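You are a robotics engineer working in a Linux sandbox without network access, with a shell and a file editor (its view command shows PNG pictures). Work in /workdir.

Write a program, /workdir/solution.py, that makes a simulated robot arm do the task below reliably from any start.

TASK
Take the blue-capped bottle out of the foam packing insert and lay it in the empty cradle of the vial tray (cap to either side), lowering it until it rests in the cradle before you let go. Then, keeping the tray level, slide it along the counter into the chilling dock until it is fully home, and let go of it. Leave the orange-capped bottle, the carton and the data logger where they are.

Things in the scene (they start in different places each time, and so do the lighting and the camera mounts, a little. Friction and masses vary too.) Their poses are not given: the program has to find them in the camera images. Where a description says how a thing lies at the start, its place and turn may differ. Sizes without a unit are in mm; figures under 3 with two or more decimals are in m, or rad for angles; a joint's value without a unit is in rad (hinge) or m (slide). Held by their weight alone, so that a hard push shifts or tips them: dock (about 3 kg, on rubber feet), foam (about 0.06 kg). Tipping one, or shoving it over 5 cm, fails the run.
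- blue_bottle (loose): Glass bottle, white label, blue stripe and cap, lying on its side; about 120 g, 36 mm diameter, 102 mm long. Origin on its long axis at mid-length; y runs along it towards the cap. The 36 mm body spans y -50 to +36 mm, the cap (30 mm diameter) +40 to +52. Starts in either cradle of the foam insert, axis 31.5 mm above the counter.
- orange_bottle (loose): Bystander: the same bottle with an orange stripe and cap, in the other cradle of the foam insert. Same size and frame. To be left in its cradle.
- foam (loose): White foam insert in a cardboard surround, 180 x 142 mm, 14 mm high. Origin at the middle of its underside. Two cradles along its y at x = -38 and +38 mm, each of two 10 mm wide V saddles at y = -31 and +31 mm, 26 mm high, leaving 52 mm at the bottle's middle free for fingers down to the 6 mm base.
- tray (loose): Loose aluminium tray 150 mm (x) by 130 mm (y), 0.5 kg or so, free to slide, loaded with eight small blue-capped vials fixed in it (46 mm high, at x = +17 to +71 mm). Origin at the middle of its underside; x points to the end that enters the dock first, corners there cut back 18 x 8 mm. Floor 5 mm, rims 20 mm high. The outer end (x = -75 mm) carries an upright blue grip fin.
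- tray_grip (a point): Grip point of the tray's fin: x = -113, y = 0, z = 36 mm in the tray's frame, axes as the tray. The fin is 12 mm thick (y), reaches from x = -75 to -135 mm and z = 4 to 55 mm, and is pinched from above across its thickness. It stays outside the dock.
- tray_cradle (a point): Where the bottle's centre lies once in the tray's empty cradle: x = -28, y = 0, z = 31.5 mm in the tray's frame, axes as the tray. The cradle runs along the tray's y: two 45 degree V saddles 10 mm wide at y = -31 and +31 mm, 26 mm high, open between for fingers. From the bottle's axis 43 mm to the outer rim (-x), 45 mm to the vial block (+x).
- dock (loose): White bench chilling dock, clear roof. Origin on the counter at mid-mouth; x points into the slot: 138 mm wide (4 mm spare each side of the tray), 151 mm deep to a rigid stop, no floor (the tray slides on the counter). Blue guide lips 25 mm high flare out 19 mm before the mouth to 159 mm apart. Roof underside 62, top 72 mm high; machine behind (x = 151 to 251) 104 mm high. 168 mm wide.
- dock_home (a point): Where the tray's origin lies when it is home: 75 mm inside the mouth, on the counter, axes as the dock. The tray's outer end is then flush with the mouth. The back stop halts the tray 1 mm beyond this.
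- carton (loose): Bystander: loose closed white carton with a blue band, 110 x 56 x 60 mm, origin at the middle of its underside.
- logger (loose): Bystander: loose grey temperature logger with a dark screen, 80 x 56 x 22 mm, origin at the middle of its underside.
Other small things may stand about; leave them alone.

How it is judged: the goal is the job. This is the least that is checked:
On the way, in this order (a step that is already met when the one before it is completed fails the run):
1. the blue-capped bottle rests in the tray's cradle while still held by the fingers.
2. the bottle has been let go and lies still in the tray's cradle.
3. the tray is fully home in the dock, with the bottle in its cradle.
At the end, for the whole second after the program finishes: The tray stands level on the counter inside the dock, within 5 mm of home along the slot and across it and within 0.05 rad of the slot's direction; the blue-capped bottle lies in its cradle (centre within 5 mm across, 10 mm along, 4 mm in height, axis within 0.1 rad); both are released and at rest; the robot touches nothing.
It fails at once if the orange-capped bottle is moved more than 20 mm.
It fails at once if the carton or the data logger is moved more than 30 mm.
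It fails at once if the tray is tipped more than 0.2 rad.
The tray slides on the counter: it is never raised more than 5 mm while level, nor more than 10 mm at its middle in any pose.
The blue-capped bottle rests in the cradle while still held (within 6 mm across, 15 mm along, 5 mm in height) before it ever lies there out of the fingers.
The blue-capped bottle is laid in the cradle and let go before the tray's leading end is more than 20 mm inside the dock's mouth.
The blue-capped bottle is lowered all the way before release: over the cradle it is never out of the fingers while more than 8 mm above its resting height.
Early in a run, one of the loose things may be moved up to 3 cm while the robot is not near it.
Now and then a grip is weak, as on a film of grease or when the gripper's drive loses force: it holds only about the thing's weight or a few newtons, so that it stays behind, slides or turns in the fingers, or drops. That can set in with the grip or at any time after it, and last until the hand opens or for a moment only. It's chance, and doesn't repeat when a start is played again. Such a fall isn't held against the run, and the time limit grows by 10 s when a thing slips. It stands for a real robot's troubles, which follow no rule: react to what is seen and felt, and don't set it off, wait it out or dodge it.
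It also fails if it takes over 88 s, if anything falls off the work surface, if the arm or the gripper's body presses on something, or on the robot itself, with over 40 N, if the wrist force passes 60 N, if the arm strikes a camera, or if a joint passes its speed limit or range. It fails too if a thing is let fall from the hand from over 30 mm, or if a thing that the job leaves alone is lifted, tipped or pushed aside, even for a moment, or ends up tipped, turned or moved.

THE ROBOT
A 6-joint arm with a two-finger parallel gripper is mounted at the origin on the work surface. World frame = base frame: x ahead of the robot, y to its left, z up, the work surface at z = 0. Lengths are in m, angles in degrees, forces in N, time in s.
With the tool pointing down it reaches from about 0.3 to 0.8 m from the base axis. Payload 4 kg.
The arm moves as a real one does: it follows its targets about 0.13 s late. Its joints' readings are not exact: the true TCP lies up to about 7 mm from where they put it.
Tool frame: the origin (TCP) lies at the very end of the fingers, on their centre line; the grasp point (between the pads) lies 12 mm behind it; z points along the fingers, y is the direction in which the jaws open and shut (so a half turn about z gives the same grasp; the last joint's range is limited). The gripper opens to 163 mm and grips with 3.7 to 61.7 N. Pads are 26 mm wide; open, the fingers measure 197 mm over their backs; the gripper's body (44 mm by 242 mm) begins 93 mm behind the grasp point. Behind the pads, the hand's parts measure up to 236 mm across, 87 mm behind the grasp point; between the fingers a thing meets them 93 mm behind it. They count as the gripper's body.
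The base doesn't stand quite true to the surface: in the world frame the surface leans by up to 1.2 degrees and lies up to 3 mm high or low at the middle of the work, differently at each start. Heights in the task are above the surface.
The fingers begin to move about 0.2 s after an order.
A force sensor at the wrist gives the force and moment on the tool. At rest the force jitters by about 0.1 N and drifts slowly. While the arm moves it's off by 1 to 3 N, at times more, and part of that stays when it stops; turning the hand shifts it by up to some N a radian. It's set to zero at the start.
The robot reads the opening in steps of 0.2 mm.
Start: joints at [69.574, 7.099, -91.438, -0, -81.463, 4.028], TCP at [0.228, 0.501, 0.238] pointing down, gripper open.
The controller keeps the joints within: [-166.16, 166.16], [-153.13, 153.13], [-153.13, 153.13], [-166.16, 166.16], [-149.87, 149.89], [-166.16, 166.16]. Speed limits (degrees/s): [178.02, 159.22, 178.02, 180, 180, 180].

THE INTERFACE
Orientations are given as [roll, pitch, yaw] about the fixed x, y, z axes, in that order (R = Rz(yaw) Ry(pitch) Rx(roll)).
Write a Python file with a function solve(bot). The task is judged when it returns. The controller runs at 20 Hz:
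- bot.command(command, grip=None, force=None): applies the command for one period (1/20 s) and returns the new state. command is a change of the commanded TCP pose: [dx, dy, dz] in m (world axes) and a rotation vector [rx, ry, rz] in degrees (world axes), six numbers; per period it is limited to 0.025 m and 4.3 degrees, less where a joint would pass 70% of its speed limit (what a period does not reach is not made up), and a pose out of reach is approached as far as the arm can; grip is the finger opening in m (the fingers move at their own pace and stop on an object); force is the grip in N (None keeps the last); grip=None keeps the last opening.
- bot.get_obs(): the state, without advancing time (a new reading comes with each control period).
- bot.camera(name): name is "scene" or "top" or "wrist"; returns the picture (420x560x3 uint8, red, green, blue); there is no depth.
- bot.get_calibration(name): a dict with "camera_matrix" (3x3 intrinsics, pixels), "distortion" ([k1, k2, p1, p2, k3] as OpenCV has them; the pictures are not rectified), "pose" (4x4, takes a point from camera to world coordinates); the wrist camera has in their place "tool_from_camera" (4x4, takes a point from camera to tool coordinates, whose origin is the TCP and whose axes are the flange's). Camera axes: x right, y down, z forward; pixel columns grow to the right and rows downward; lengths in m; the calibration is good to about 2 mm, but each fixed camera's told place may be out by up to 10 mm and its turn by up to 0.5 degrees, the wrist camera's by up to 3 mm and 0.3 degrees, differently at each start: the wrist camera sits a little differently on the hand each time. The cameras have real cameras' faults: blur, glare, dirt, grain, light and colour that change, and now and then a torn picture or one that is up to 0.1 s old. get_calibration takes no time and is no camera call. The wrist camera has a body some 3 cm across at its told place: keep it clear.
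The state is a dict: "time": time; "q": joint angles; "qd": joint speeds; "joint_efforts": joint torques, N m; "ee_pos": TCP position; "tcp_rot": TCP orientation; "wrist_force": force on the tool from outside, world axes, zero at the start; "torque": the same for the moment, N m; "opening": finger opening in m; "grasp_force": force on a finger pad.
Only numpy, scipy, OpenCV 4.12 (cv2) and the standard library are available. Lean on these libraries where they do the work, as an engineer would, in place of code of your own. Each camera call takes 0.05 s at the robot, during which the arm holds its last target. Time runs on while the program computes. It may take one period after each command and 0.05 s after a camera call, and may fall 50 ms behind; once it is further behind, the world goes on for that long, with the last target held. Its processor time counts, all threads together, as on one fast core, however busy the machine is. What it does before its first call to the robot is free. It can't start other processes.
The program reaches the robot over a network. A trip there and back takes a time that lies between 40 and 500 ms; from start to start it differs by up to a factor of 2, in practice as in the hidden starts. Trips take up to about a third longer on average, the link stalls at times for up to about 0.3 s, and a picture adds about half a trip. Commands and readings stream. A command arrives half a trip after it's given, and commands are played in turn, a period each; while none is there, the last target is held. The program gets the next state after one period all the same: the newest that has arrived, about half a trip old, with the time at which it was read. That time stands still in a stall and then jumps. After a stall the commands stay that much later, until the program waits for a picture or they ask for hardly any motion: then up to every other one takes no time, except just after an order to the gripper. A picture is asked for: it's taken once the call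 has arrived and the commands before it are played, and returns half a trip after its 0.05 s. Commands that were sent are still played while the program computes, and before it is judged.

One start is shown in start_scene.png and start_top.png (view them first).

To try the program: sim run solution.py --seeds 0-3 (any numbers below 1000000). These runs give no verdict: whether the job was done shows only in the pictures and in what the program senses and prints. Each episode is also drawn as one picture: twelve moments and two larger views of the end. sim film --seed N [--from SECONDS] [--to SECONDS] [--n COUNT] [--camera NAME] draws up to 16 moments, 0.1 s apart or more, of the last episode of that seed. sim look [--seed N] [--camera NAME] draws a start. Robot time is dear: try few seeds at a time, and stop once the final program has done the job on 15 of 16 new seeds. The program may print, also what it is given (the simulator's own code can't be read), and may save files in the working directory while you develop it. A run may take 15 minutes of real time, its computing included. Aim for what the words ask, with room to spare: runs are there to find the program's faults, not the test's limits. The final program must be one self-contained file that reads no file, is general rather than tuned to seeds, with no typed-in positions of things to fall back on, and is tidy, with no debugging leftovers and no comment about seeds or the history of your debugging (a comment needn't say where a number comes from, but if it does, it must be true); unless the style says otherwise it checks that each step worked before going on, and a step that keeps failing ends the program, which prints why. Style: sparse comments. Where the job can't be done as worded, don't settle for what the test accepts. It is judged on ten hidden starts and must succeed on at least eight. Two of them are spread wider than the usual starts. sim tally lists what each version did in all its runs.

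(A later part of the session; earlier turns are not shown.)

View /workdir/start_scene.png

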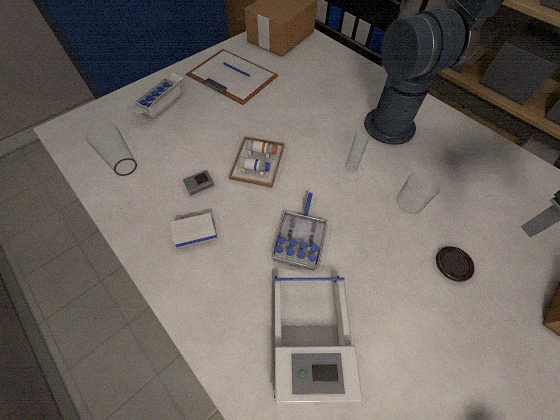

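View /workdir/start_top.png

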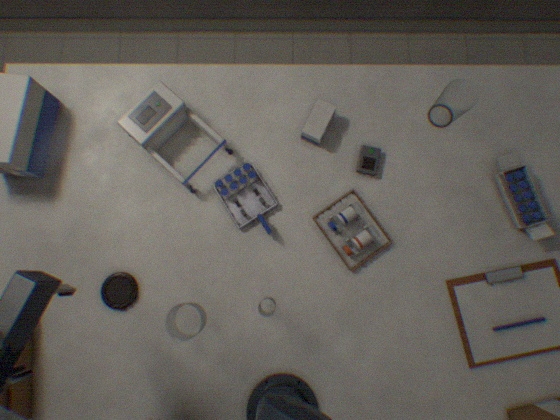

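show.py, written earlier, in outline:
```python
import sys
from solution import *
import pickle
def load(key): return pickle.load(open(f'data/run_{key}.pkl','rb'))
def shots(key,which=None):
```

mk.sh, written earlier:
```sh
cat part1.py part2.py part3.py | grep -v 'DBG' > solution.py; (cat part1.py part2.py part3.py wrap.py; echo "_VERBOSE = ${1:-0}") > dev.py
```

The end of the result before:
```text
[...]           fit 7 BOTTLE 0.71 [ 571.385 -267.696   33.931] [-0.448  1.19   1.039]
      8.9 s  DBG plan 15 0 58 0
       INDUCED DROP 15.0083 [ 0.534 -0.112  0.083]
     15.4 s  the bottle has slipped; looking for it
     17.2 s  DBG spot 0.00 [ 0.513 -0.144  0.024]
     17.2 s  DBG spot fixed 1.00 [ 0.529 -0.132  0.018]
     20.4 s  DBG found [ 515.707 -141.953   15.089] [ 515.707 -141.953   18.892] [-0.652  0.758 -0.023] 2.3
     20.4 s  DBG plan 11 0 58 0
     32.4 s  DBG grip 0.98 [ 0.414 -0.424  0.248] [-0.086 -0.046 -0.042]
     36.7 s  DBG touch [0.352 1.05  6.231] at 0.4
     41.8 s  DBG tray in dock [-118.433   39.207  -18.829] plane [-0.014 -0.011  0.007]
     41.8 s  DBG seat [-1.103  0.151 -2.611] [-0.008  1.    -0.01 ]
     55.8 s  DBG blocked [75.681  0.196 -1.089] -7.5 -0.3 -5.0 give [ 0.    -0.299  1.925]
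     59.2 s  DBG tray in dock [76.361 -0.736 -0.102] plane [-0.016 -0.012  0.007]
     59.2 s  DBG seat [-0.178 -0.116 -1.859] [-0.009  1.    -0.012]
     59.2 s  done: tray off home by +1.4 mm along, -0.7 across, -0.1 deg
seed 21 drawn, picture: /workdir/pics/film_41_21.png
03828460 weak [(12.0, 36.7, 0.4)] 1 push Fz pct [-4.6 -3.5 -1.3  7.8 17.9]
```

```bash
cd /workdir; python3 - <<'E'
from show import *
d=load('03828460')
for f in d['fits']:
    if f[1] in('DOCK','TRAY','FOAM'): print(f[0],round(d['shots'][f[0]][2]['time'],1),f[1],f[6][:3,3]*1e3,round(heading(f[6][:3,0]),1),round(f[7],2))
E
sim film --seed 21 --from 3 --to 18 --n 12 --camera top
```

```text
3 3.5 DOCK [625.8  129.65  -3.91] 47.3 1.0
3 3.5 TRAY [521.02  58.51  -0.61] 34.9 1.0
4 3.9 DOCK [625.25 129.5   -4.27] 47.3 1.0
4 3.9 TRAY [520.4   58.49  -1.2 ] 34.9 1.0
5 7.0 FOAM [ 531.97 -266.52    3.08] 1.1 0.97
6 7.3 FOAM [ 532.04 -266.3     3.33] 1.1 0.95
7 8.9 FOAM [ 532.44 -266.15    3.23] 1.0 0.9
8 17.2 TRAY [515.1   67.74  -1.45] 28.3 0.97
13 32.4 TRAY [515.02  67.53  -1.  ] 28.6 0.99
14 41.8 DOCK [624.35 128.57  -4.64] 47.3 1.0
14 41.8 TRAY [515.27  68.13  -1.17] 28.5 1.0
15 59.2 DOCK [622.83 128.6   -6.19] 47.5 1.0
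15 59.2 TRAY [674.98 184.4   -6.43] 47.4 0.95
picture: /workdir/pics/part_0_21.png
```

View /workdir/pics/part_0_21.png

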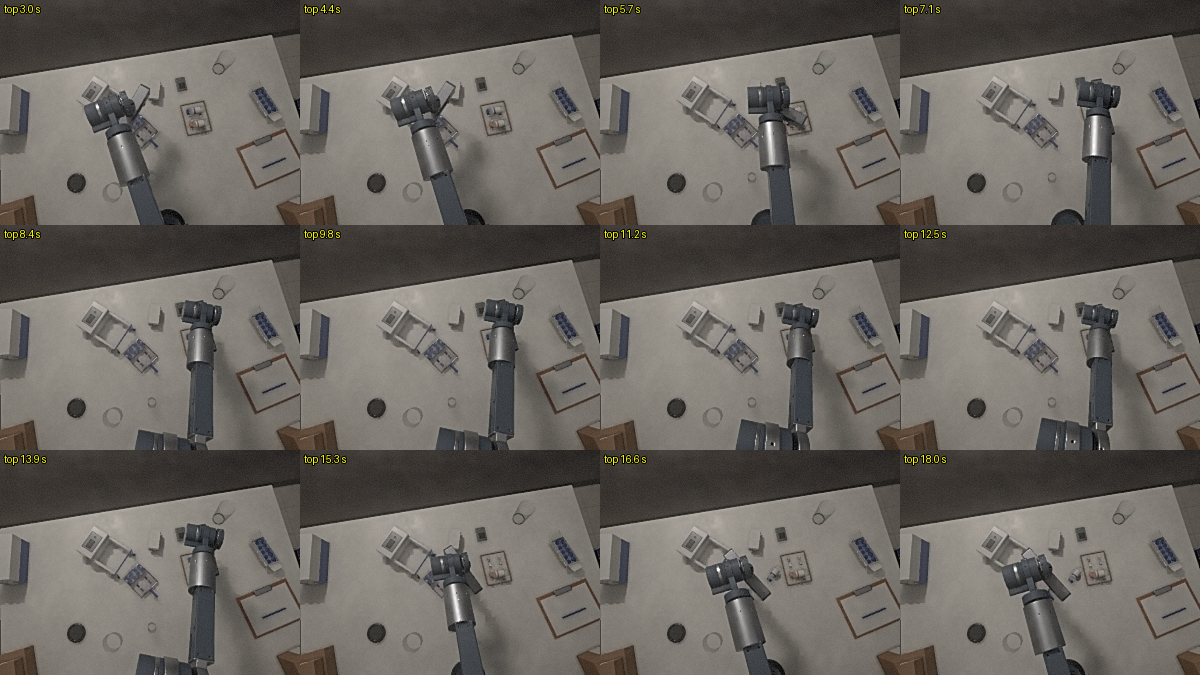

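```bash
cd /workdir; sh mk.sh; grep -c DBG solution.py; sim run solution.py --seeds 1001-1004; sim run solution.py --seeds 1005-1008
```

```text
0
seed 1001: ran (45.02 s, 1.49 s of it while the program computed)
  peaks (forces smoothed over 0.04 s; joint_speed as a share of its limit): {'wrist_N': 15.21, 'joint_speed': 0.36}
  printed:
     43.5 s  done: tray off home by +0.7 mm along, +0.0 across, -0.0 deg
seed 1002: ran (43.39 s, 1.86 s of it while the program computed)
  peaks (forces smoothed over 0.04 s; joint_speed as a share of its limit): {'wrist_N': 19.47, 'joint_speed': 0.37}
  printed:
     41.8 s  done: tray off home by +1.2 mm along, -0.2 across, -0.1 deg
seed 1003: ran (43.58 s, 1.59 s of it while the program computed)
  peaks (forces smoothed over 0.04 s; joint_speed as a share of its limit): {'wrist_N': 18.99, 'joint_speed': 0.37}
  printed:
     42.1 s  done: tray off home by +1.2 mm along, +1.3 across, +0.1 deg
seed 1004: ran (43.78 s, 1.71 s of it while the program computed)
  peaks (forces smoothed over 0.04 s; joint_speed as a share of its limit): {'wrist_N': 23.7, 'joint_speed': 0.37}
  printed:
     42.3 s  done: tray off home by +1.1 mm along, +0.9 across, +0.3 deg
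seed 1001 drawn, picture: /workdir/pics/film_45_1001.png
seed 1002 drawn, picture: /workdir/pics/film_45_1002.png
seed 1003 drawn, picture: /workdir/pics/film_45_1003.png
seed 1004 drawn, picture: /workdir/pics/film_45_1004.png
4 run
seed 1005: ran (44.22 s, 1.54 s of it while the program computed)
  peaks (forces smoothed over 0.04 s; joint_speed as a share of its limit): {'wrist_N': 19.57, 'joint_speed': 0.38}
  printed:
     42.8 s  done: tray off home by +1.3 mm along, -0.4 across, -0.1 deg
seed 1006: ran (42.92 s, 1.92 s of it while the program computed)
  peaks (forces smoothed over 0.04 s; joint_speed as a share of its limit): {'wrist_N': 24.31, 'joint_speed': 0.36}
  printed:
     41.4 s  done: tray off home by +1.3 mm along, -0.7 across, -0.0 deg
seed 1007: ran (43.97 s, 1.87 s of it while the program computed)
  peaks (forces smoothed over 0.04 s; joint_speed as a share of its limit): {'wrist_N': 18.74, 'joint_speed': 0.38}
  printed:
     42.5 s  done: tray off home by +1.5 mm along, -0.4 across, +0.3 deg
seed 1008: ran (45.24 s, 1.68 s of it while the program computed)
  peaks (forces smoothed over 0.04 s; joint_speed as a share of its limit): {'wrist_N': 20.44, 'joint_speed': 0.37}
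  printed:
     43.8 s  done: tray off home by +1.4 mm along, +0.9 across, +0.3 deg
seed 1005 drawn, picture: /workdir/pics/film_49_1005.png
seed 1006 drawn, picture: /workdir/pics/film_49_1006.png
seed 1007 drawn, picture: /workdir/pics/film_49_1007.png
seed 1008 drawn, picture: /workdir/pics/film_49_1008.png
4 run
```

```bash
cd /workdir; sim run solution.py --seeds 1009-1012 | grep -v drawn; sim run solution.py --seeds 1013-1016 | grep -v drawn; python3 - <<'E'
import cv2,glob,numpy as np
W=[];T=[]
for s in range(1001,1017):
    im=cv2.imread(glob.glob(f'pics/film_*_{s}.png')[0]);W.append(cv2.resize(im[675:,:600],(480,360)))
    a=im[:225,:300];b=im[450:675,900:1200];T.append(np.hstack([a,b]))
cv2.imwrite('v.png',np.vstack([np.hstack(W[i:i+4]) for i in range(0,16,4)]))
cv2.imwrite('v2.png',np.vstack([np.hstack(T[i:i+3]+[T[0]*0]*(3-len(T[i:i+3]))) for i in range(0,16,3)]))
E
```

View /workdir/v.png

View /workdir/v2.png

```text
seed 1009: ran (43.7 s, 1.48 s of it while the program computed)
  peaks (forces smoothed over 0.04 s; joint_speed as a share of its limit): {'wrist_N': 11.17, 'joint_speed': 0.37}
  printed:
     42.2 s  done: tray off home by +1.5 mm along, -0.1 across, +0.1 deg
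seed 1010: ran (56.21 s, 1.63 s of it while the program computed)
  peaks (forces smoothed over 0.04 s; joint_speed as a share of its limit): {'wrist_N': 21.65, 'joint_speed': 0.36}
  printed:
     12.7 s  the bottle has slipped; looking for it
     54.7 s  done: tray off home by +1.4 mm along, +0.1 across, +0.1 deg
seed 1011: ran (42.53 s, 1.27 s of it while the program computed)
  peaks (forces smoothed over 0.04 s; joint_speed as a share of its limit): {'wrist_N': 20.81, 'joint_speed': 0.35}
  printed:
     41.1 s  done: tray off home by +1.5 mm along, -0.4 across, +0.1 deg
seed 1012: ran (43.47 s, 1.45 s of it while the program computed)
  peaks (forces smoothed over 0.04 s; joint_speed as a share of its limit): {'wrist_N': 20.13, 'joint_speed': 0.36}
  printed:
     42.0 s  done: tray off home by +1.0 mm along, +0.7 across, +0.1 deg
4 run
seed 1013: ran (43.16 s, 1.21 s of it while the program computed)
  peaks (forces smoothed over 0.04 s; joint_speed as a share of its limit): {'wrist_N': 18.73, 'joint_speed': 0.35}
  printed:
     41.7 s  done: tray off home by +1.3 mm along, -1.6 across, -0.3 deg
seed 1014: ran (43.88 s, 1.28 s of it while the program computed)
  peaks (forces smoothed over 0.04 s; joint_speed as a share of its limit): {'wrist_N': 18.97, 'joint_speed': 0.35}
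  printed:
     42.3 s  done: tray off home by +1.4 mm along, +0.5 across, -0.0 deg
seed 1015: ran (45.72 s, 1.41 s of it while the program computed)
  peaks (forces smoothed over 0.04 s; joint_speed as a share of its limit): {'wrist_N': 8.82, 'joint_speed': 0.36}
  printed:
     44.2 s  done: tray off home by +1.4 mm along, -0.2 across, +0.2 deg
seed 1016: ran (40.99 s, 1.15 s of it while the program computed)
  peaks (forces smoothed over 0.04 s; joint_speed as a share of its limit): {'wrist_N': 17.55, 'joint_speed': 0.37}
  printed:
     39.5 s  done: tray off home by +1.6 mm along, -0.8 across, -0.1 deg
4 run
```

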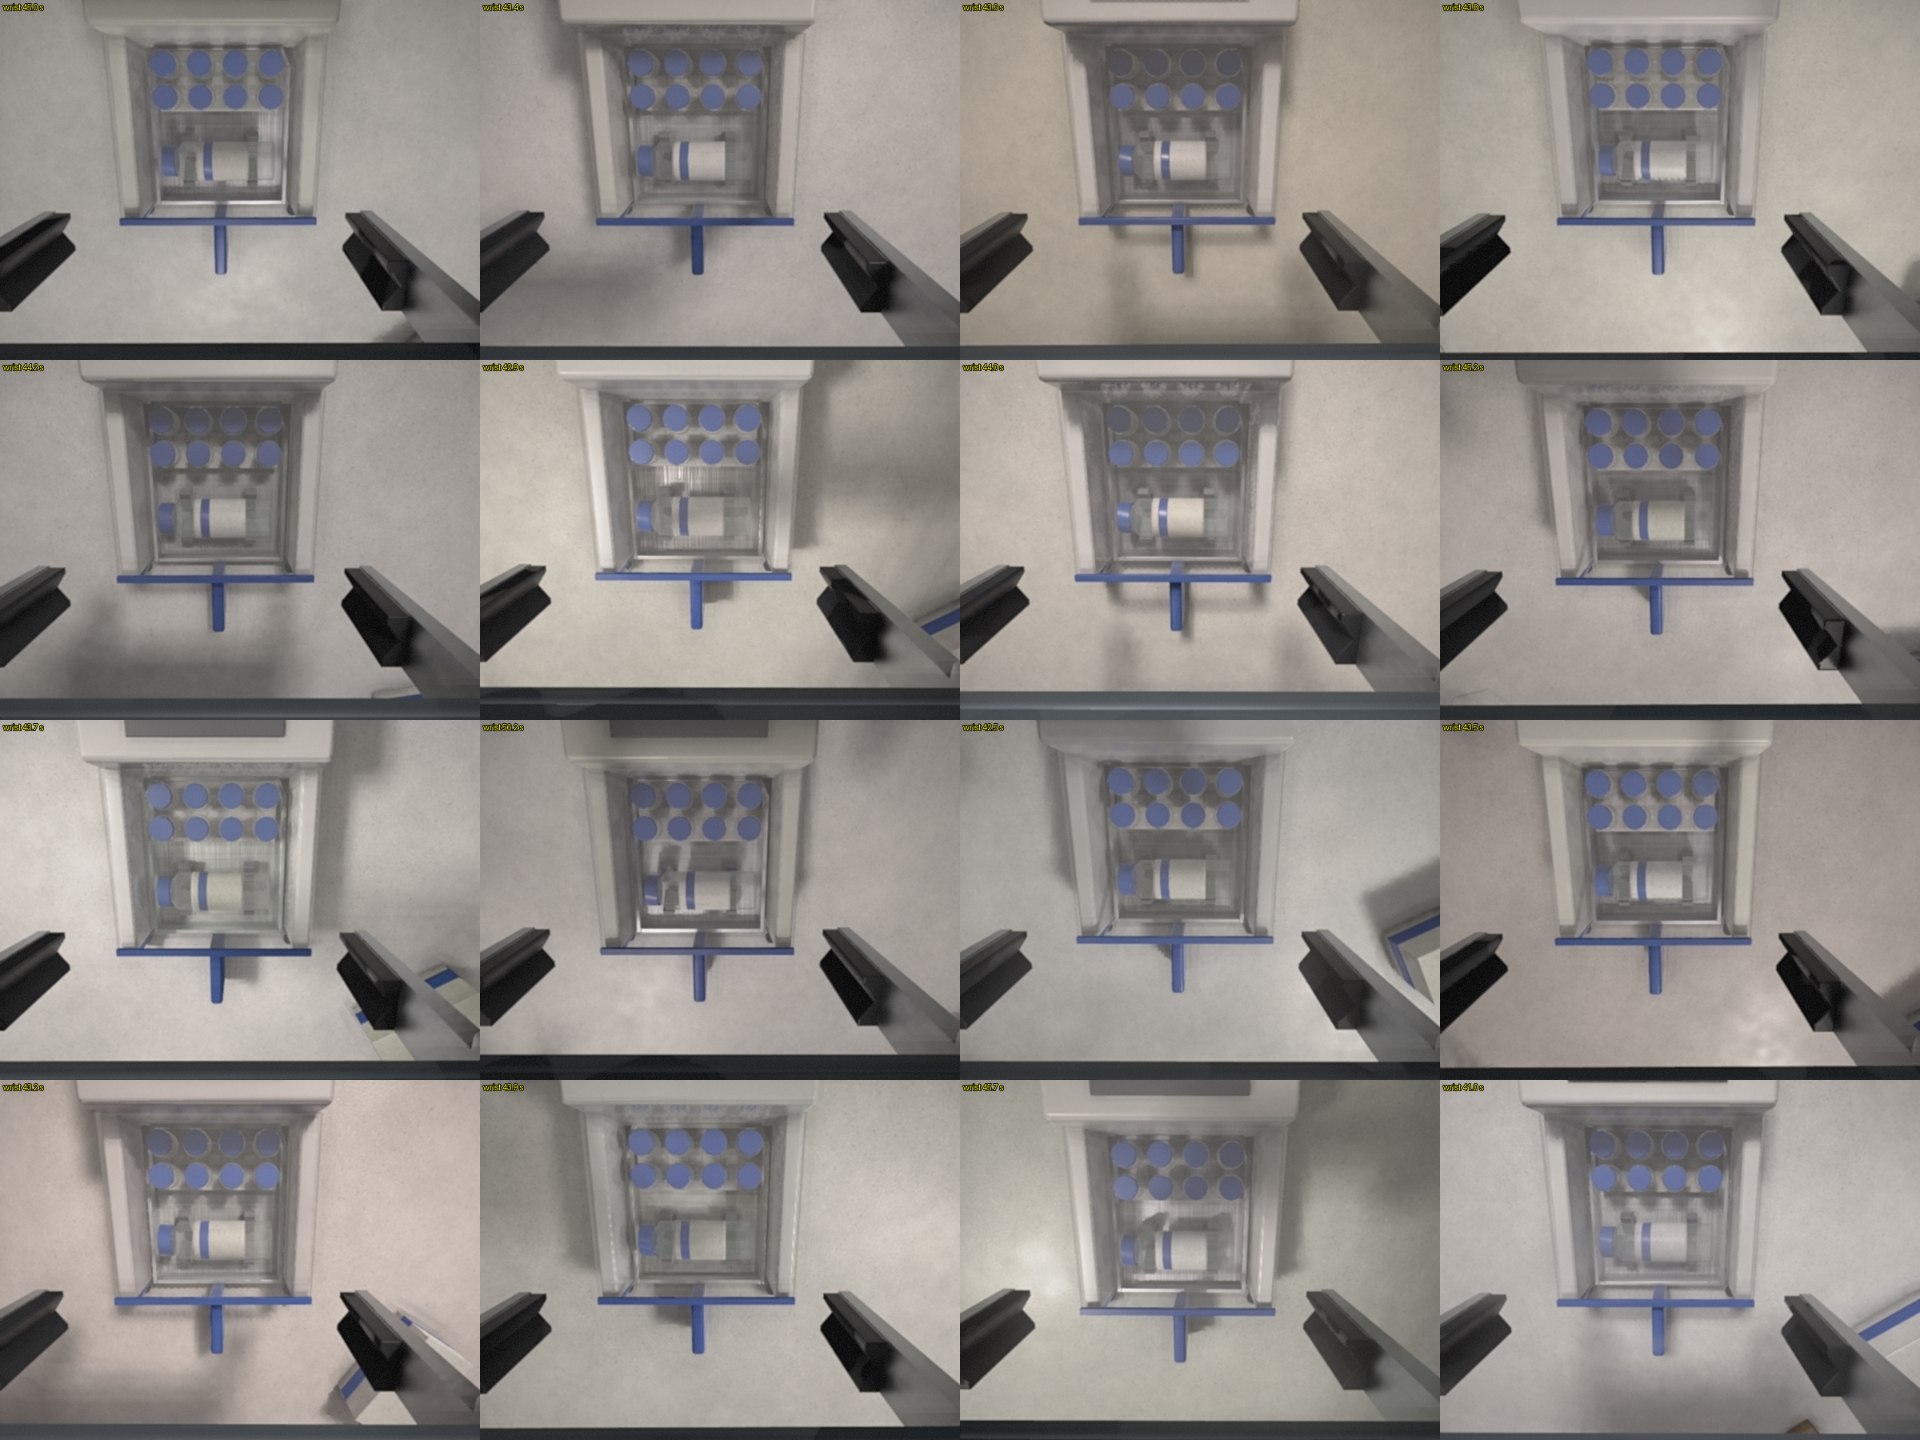

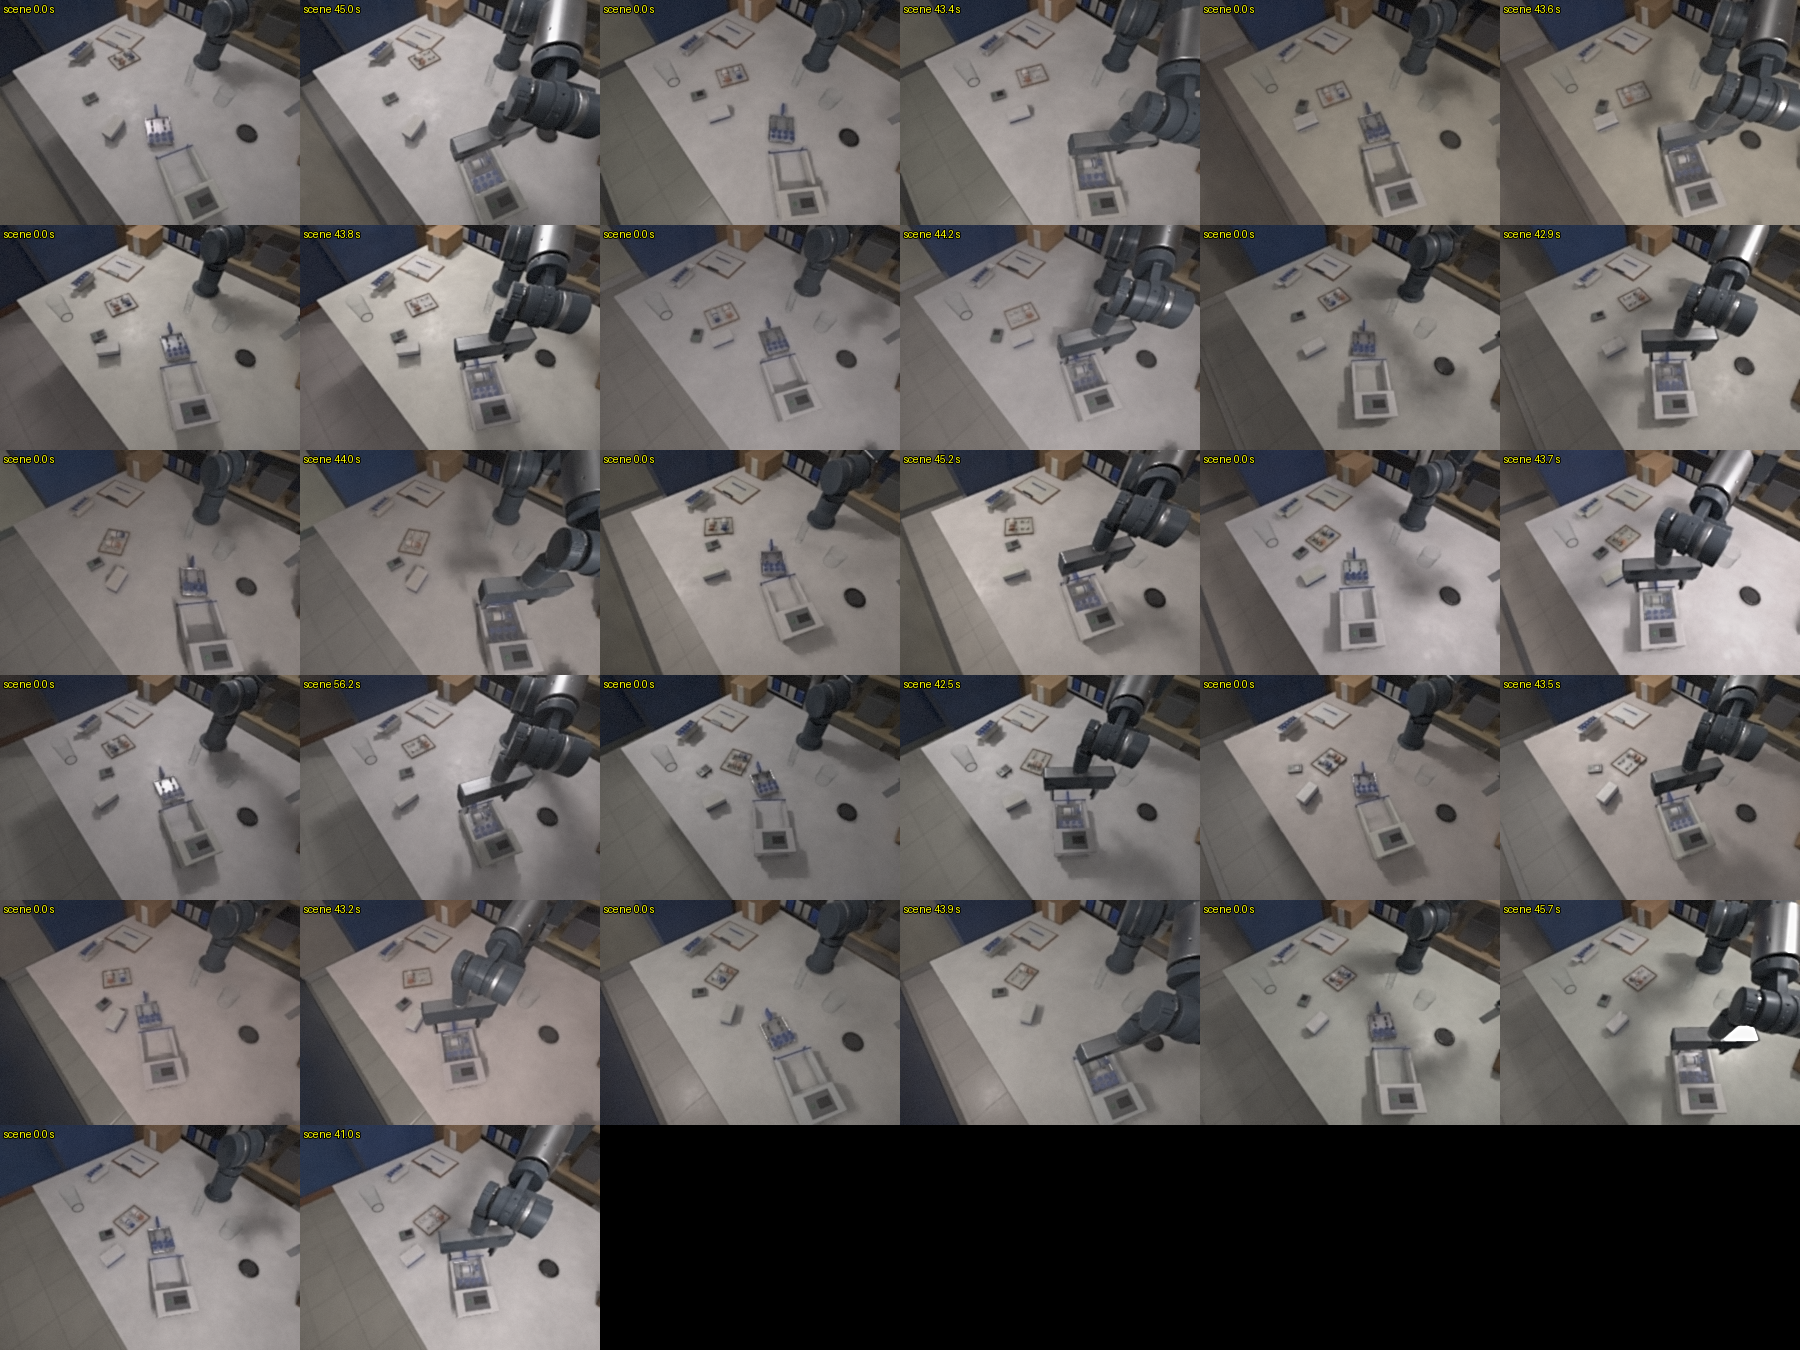

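```bash
cd /workdir; a=$(sim film --seed 1010 --from 11.2 --to 13.4 --n 8 --camera wrist | awk '{print $2}'); cp $a a.png; b=$(sim film --seed 1011 --from 26 --to 33 --n 8 --camera scene| awk '{print $2}'); cp $b b.png; sim tally | tail -8; sed -n '1,/^# Motion/p' solution.py | grep -n -e '#' -e '^def ' -e '^class '; python3 -m pyflakes solution.py 2>&1 | head -3; wc -l solution.py
```

View /workdir/a.png

View /workdir/b.png

```text
version 4, dev.py: 1 runs, on seeds 0; peak wrist force 15 N, highest fall 0 mm, largest shift of a thing to be left alone 1 mm
version 5, dev.py: 4 runs, on seeds 1-4; peak wrist force 20 N, highest fall 0 mm, largest shift of a thing to be left alone 1 mm
version 6, dev.py: 6 runs, on seeds 5-10; peak wrist force 28 N, highest fall 0 mm, largest shift of a thing to be left alone 2 mm
version 7, dev.py: 4 runs, on seeds 11-14; peak wrist force 30 N, highest fall 52 mm, largest shift of a thing to be left alone 5 mm
version 8, dev.py: 4 runs, on seeds 11,15-17; peak wrist force 20 N, highest fall 45 mm, largest shift of a thing to be left alone 2 mm
version 9, dev.py: 2 runs, on seeds 18-19; peak wrist force 23 N, highest fall 52 mm, largest shift of a thing to be left alone 0 mm
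version 10, dev.py: 2 runs, on seeds 20-21; peak wrist force 18 N, highest fall 39 mm, largest shift of a thing to be left alone 1 mm
version 11, solution.py as it stands: 16 runs, on seeds 1001-1016; peak wrist force 24 N, highest fall 0 mm, largest shift of a thing to be left alone 2 mm
15:class Failure(Exception):
19:# Geometry
21:def frame(position=(0, 0, 0), rotation=np.eye(3)):
27:def turn(axis, degrees):
31:def shift(x=0.0, y=0.0, z=0.0):
35:def apply(T, points):
39:def heading(vector):
43:def wrap(degrees, period=360):
47:def upright(position, yaw, normal=UP):
53:def box(xs, ys, zs):
57:def ring(radius, count=24):
62:def barrel(radius, ys):
66:# Models. A part gives its outline in a view as segments (start, end, a point on the coloured side).
68:def solid(vertices):
75:def band(radius, y0, y1):
87:def cap(radius, y0, y1):
92:def lines(segments):
96:class Model:
120:    # Only the bar's ends place the dock sideways, so they are sampled densely.
139:def finger_pads(opening):
148:# Vision
150:class View:
189:def sample(image, pixels):
193:def search(views, model, centre, span, yaws, step):
212:            # Different cameras disagree by a centimetre or two.
220:def find_edges(view, model, T, reach):
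244:def fit(view, model, guess, sigma):
247:    # The seventh unknown is the amount, in pixels, by which blur and glare swell the colour.
268:class Counter:
292:# Motion
922 solution.py
```

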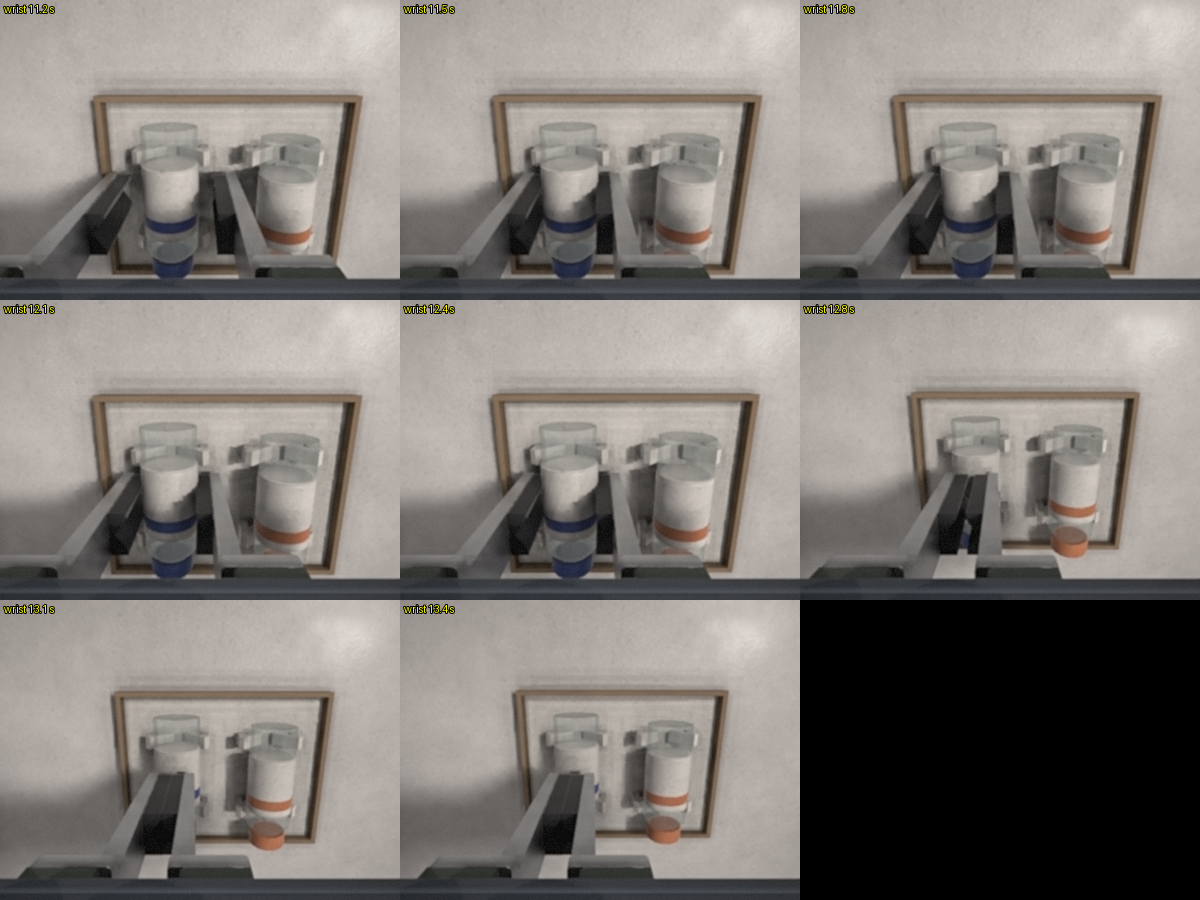

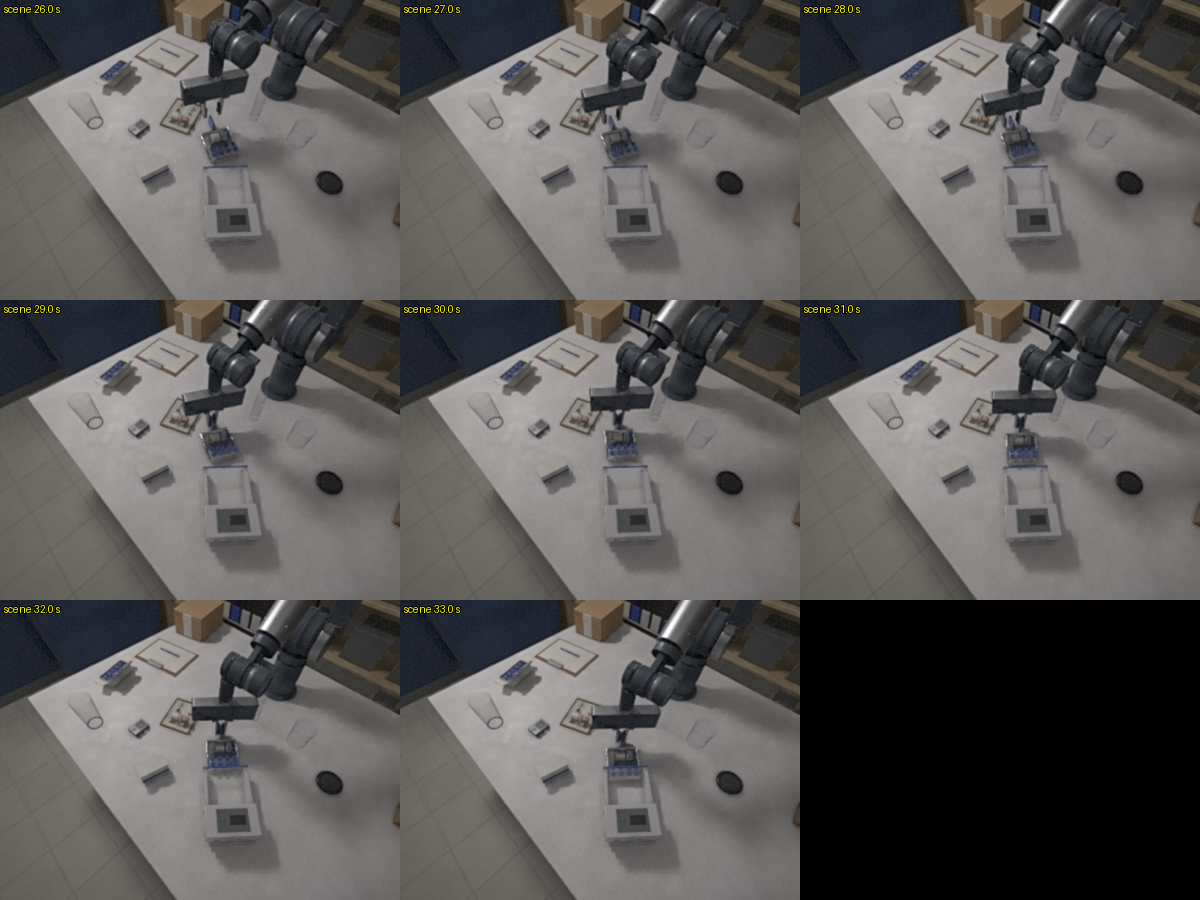

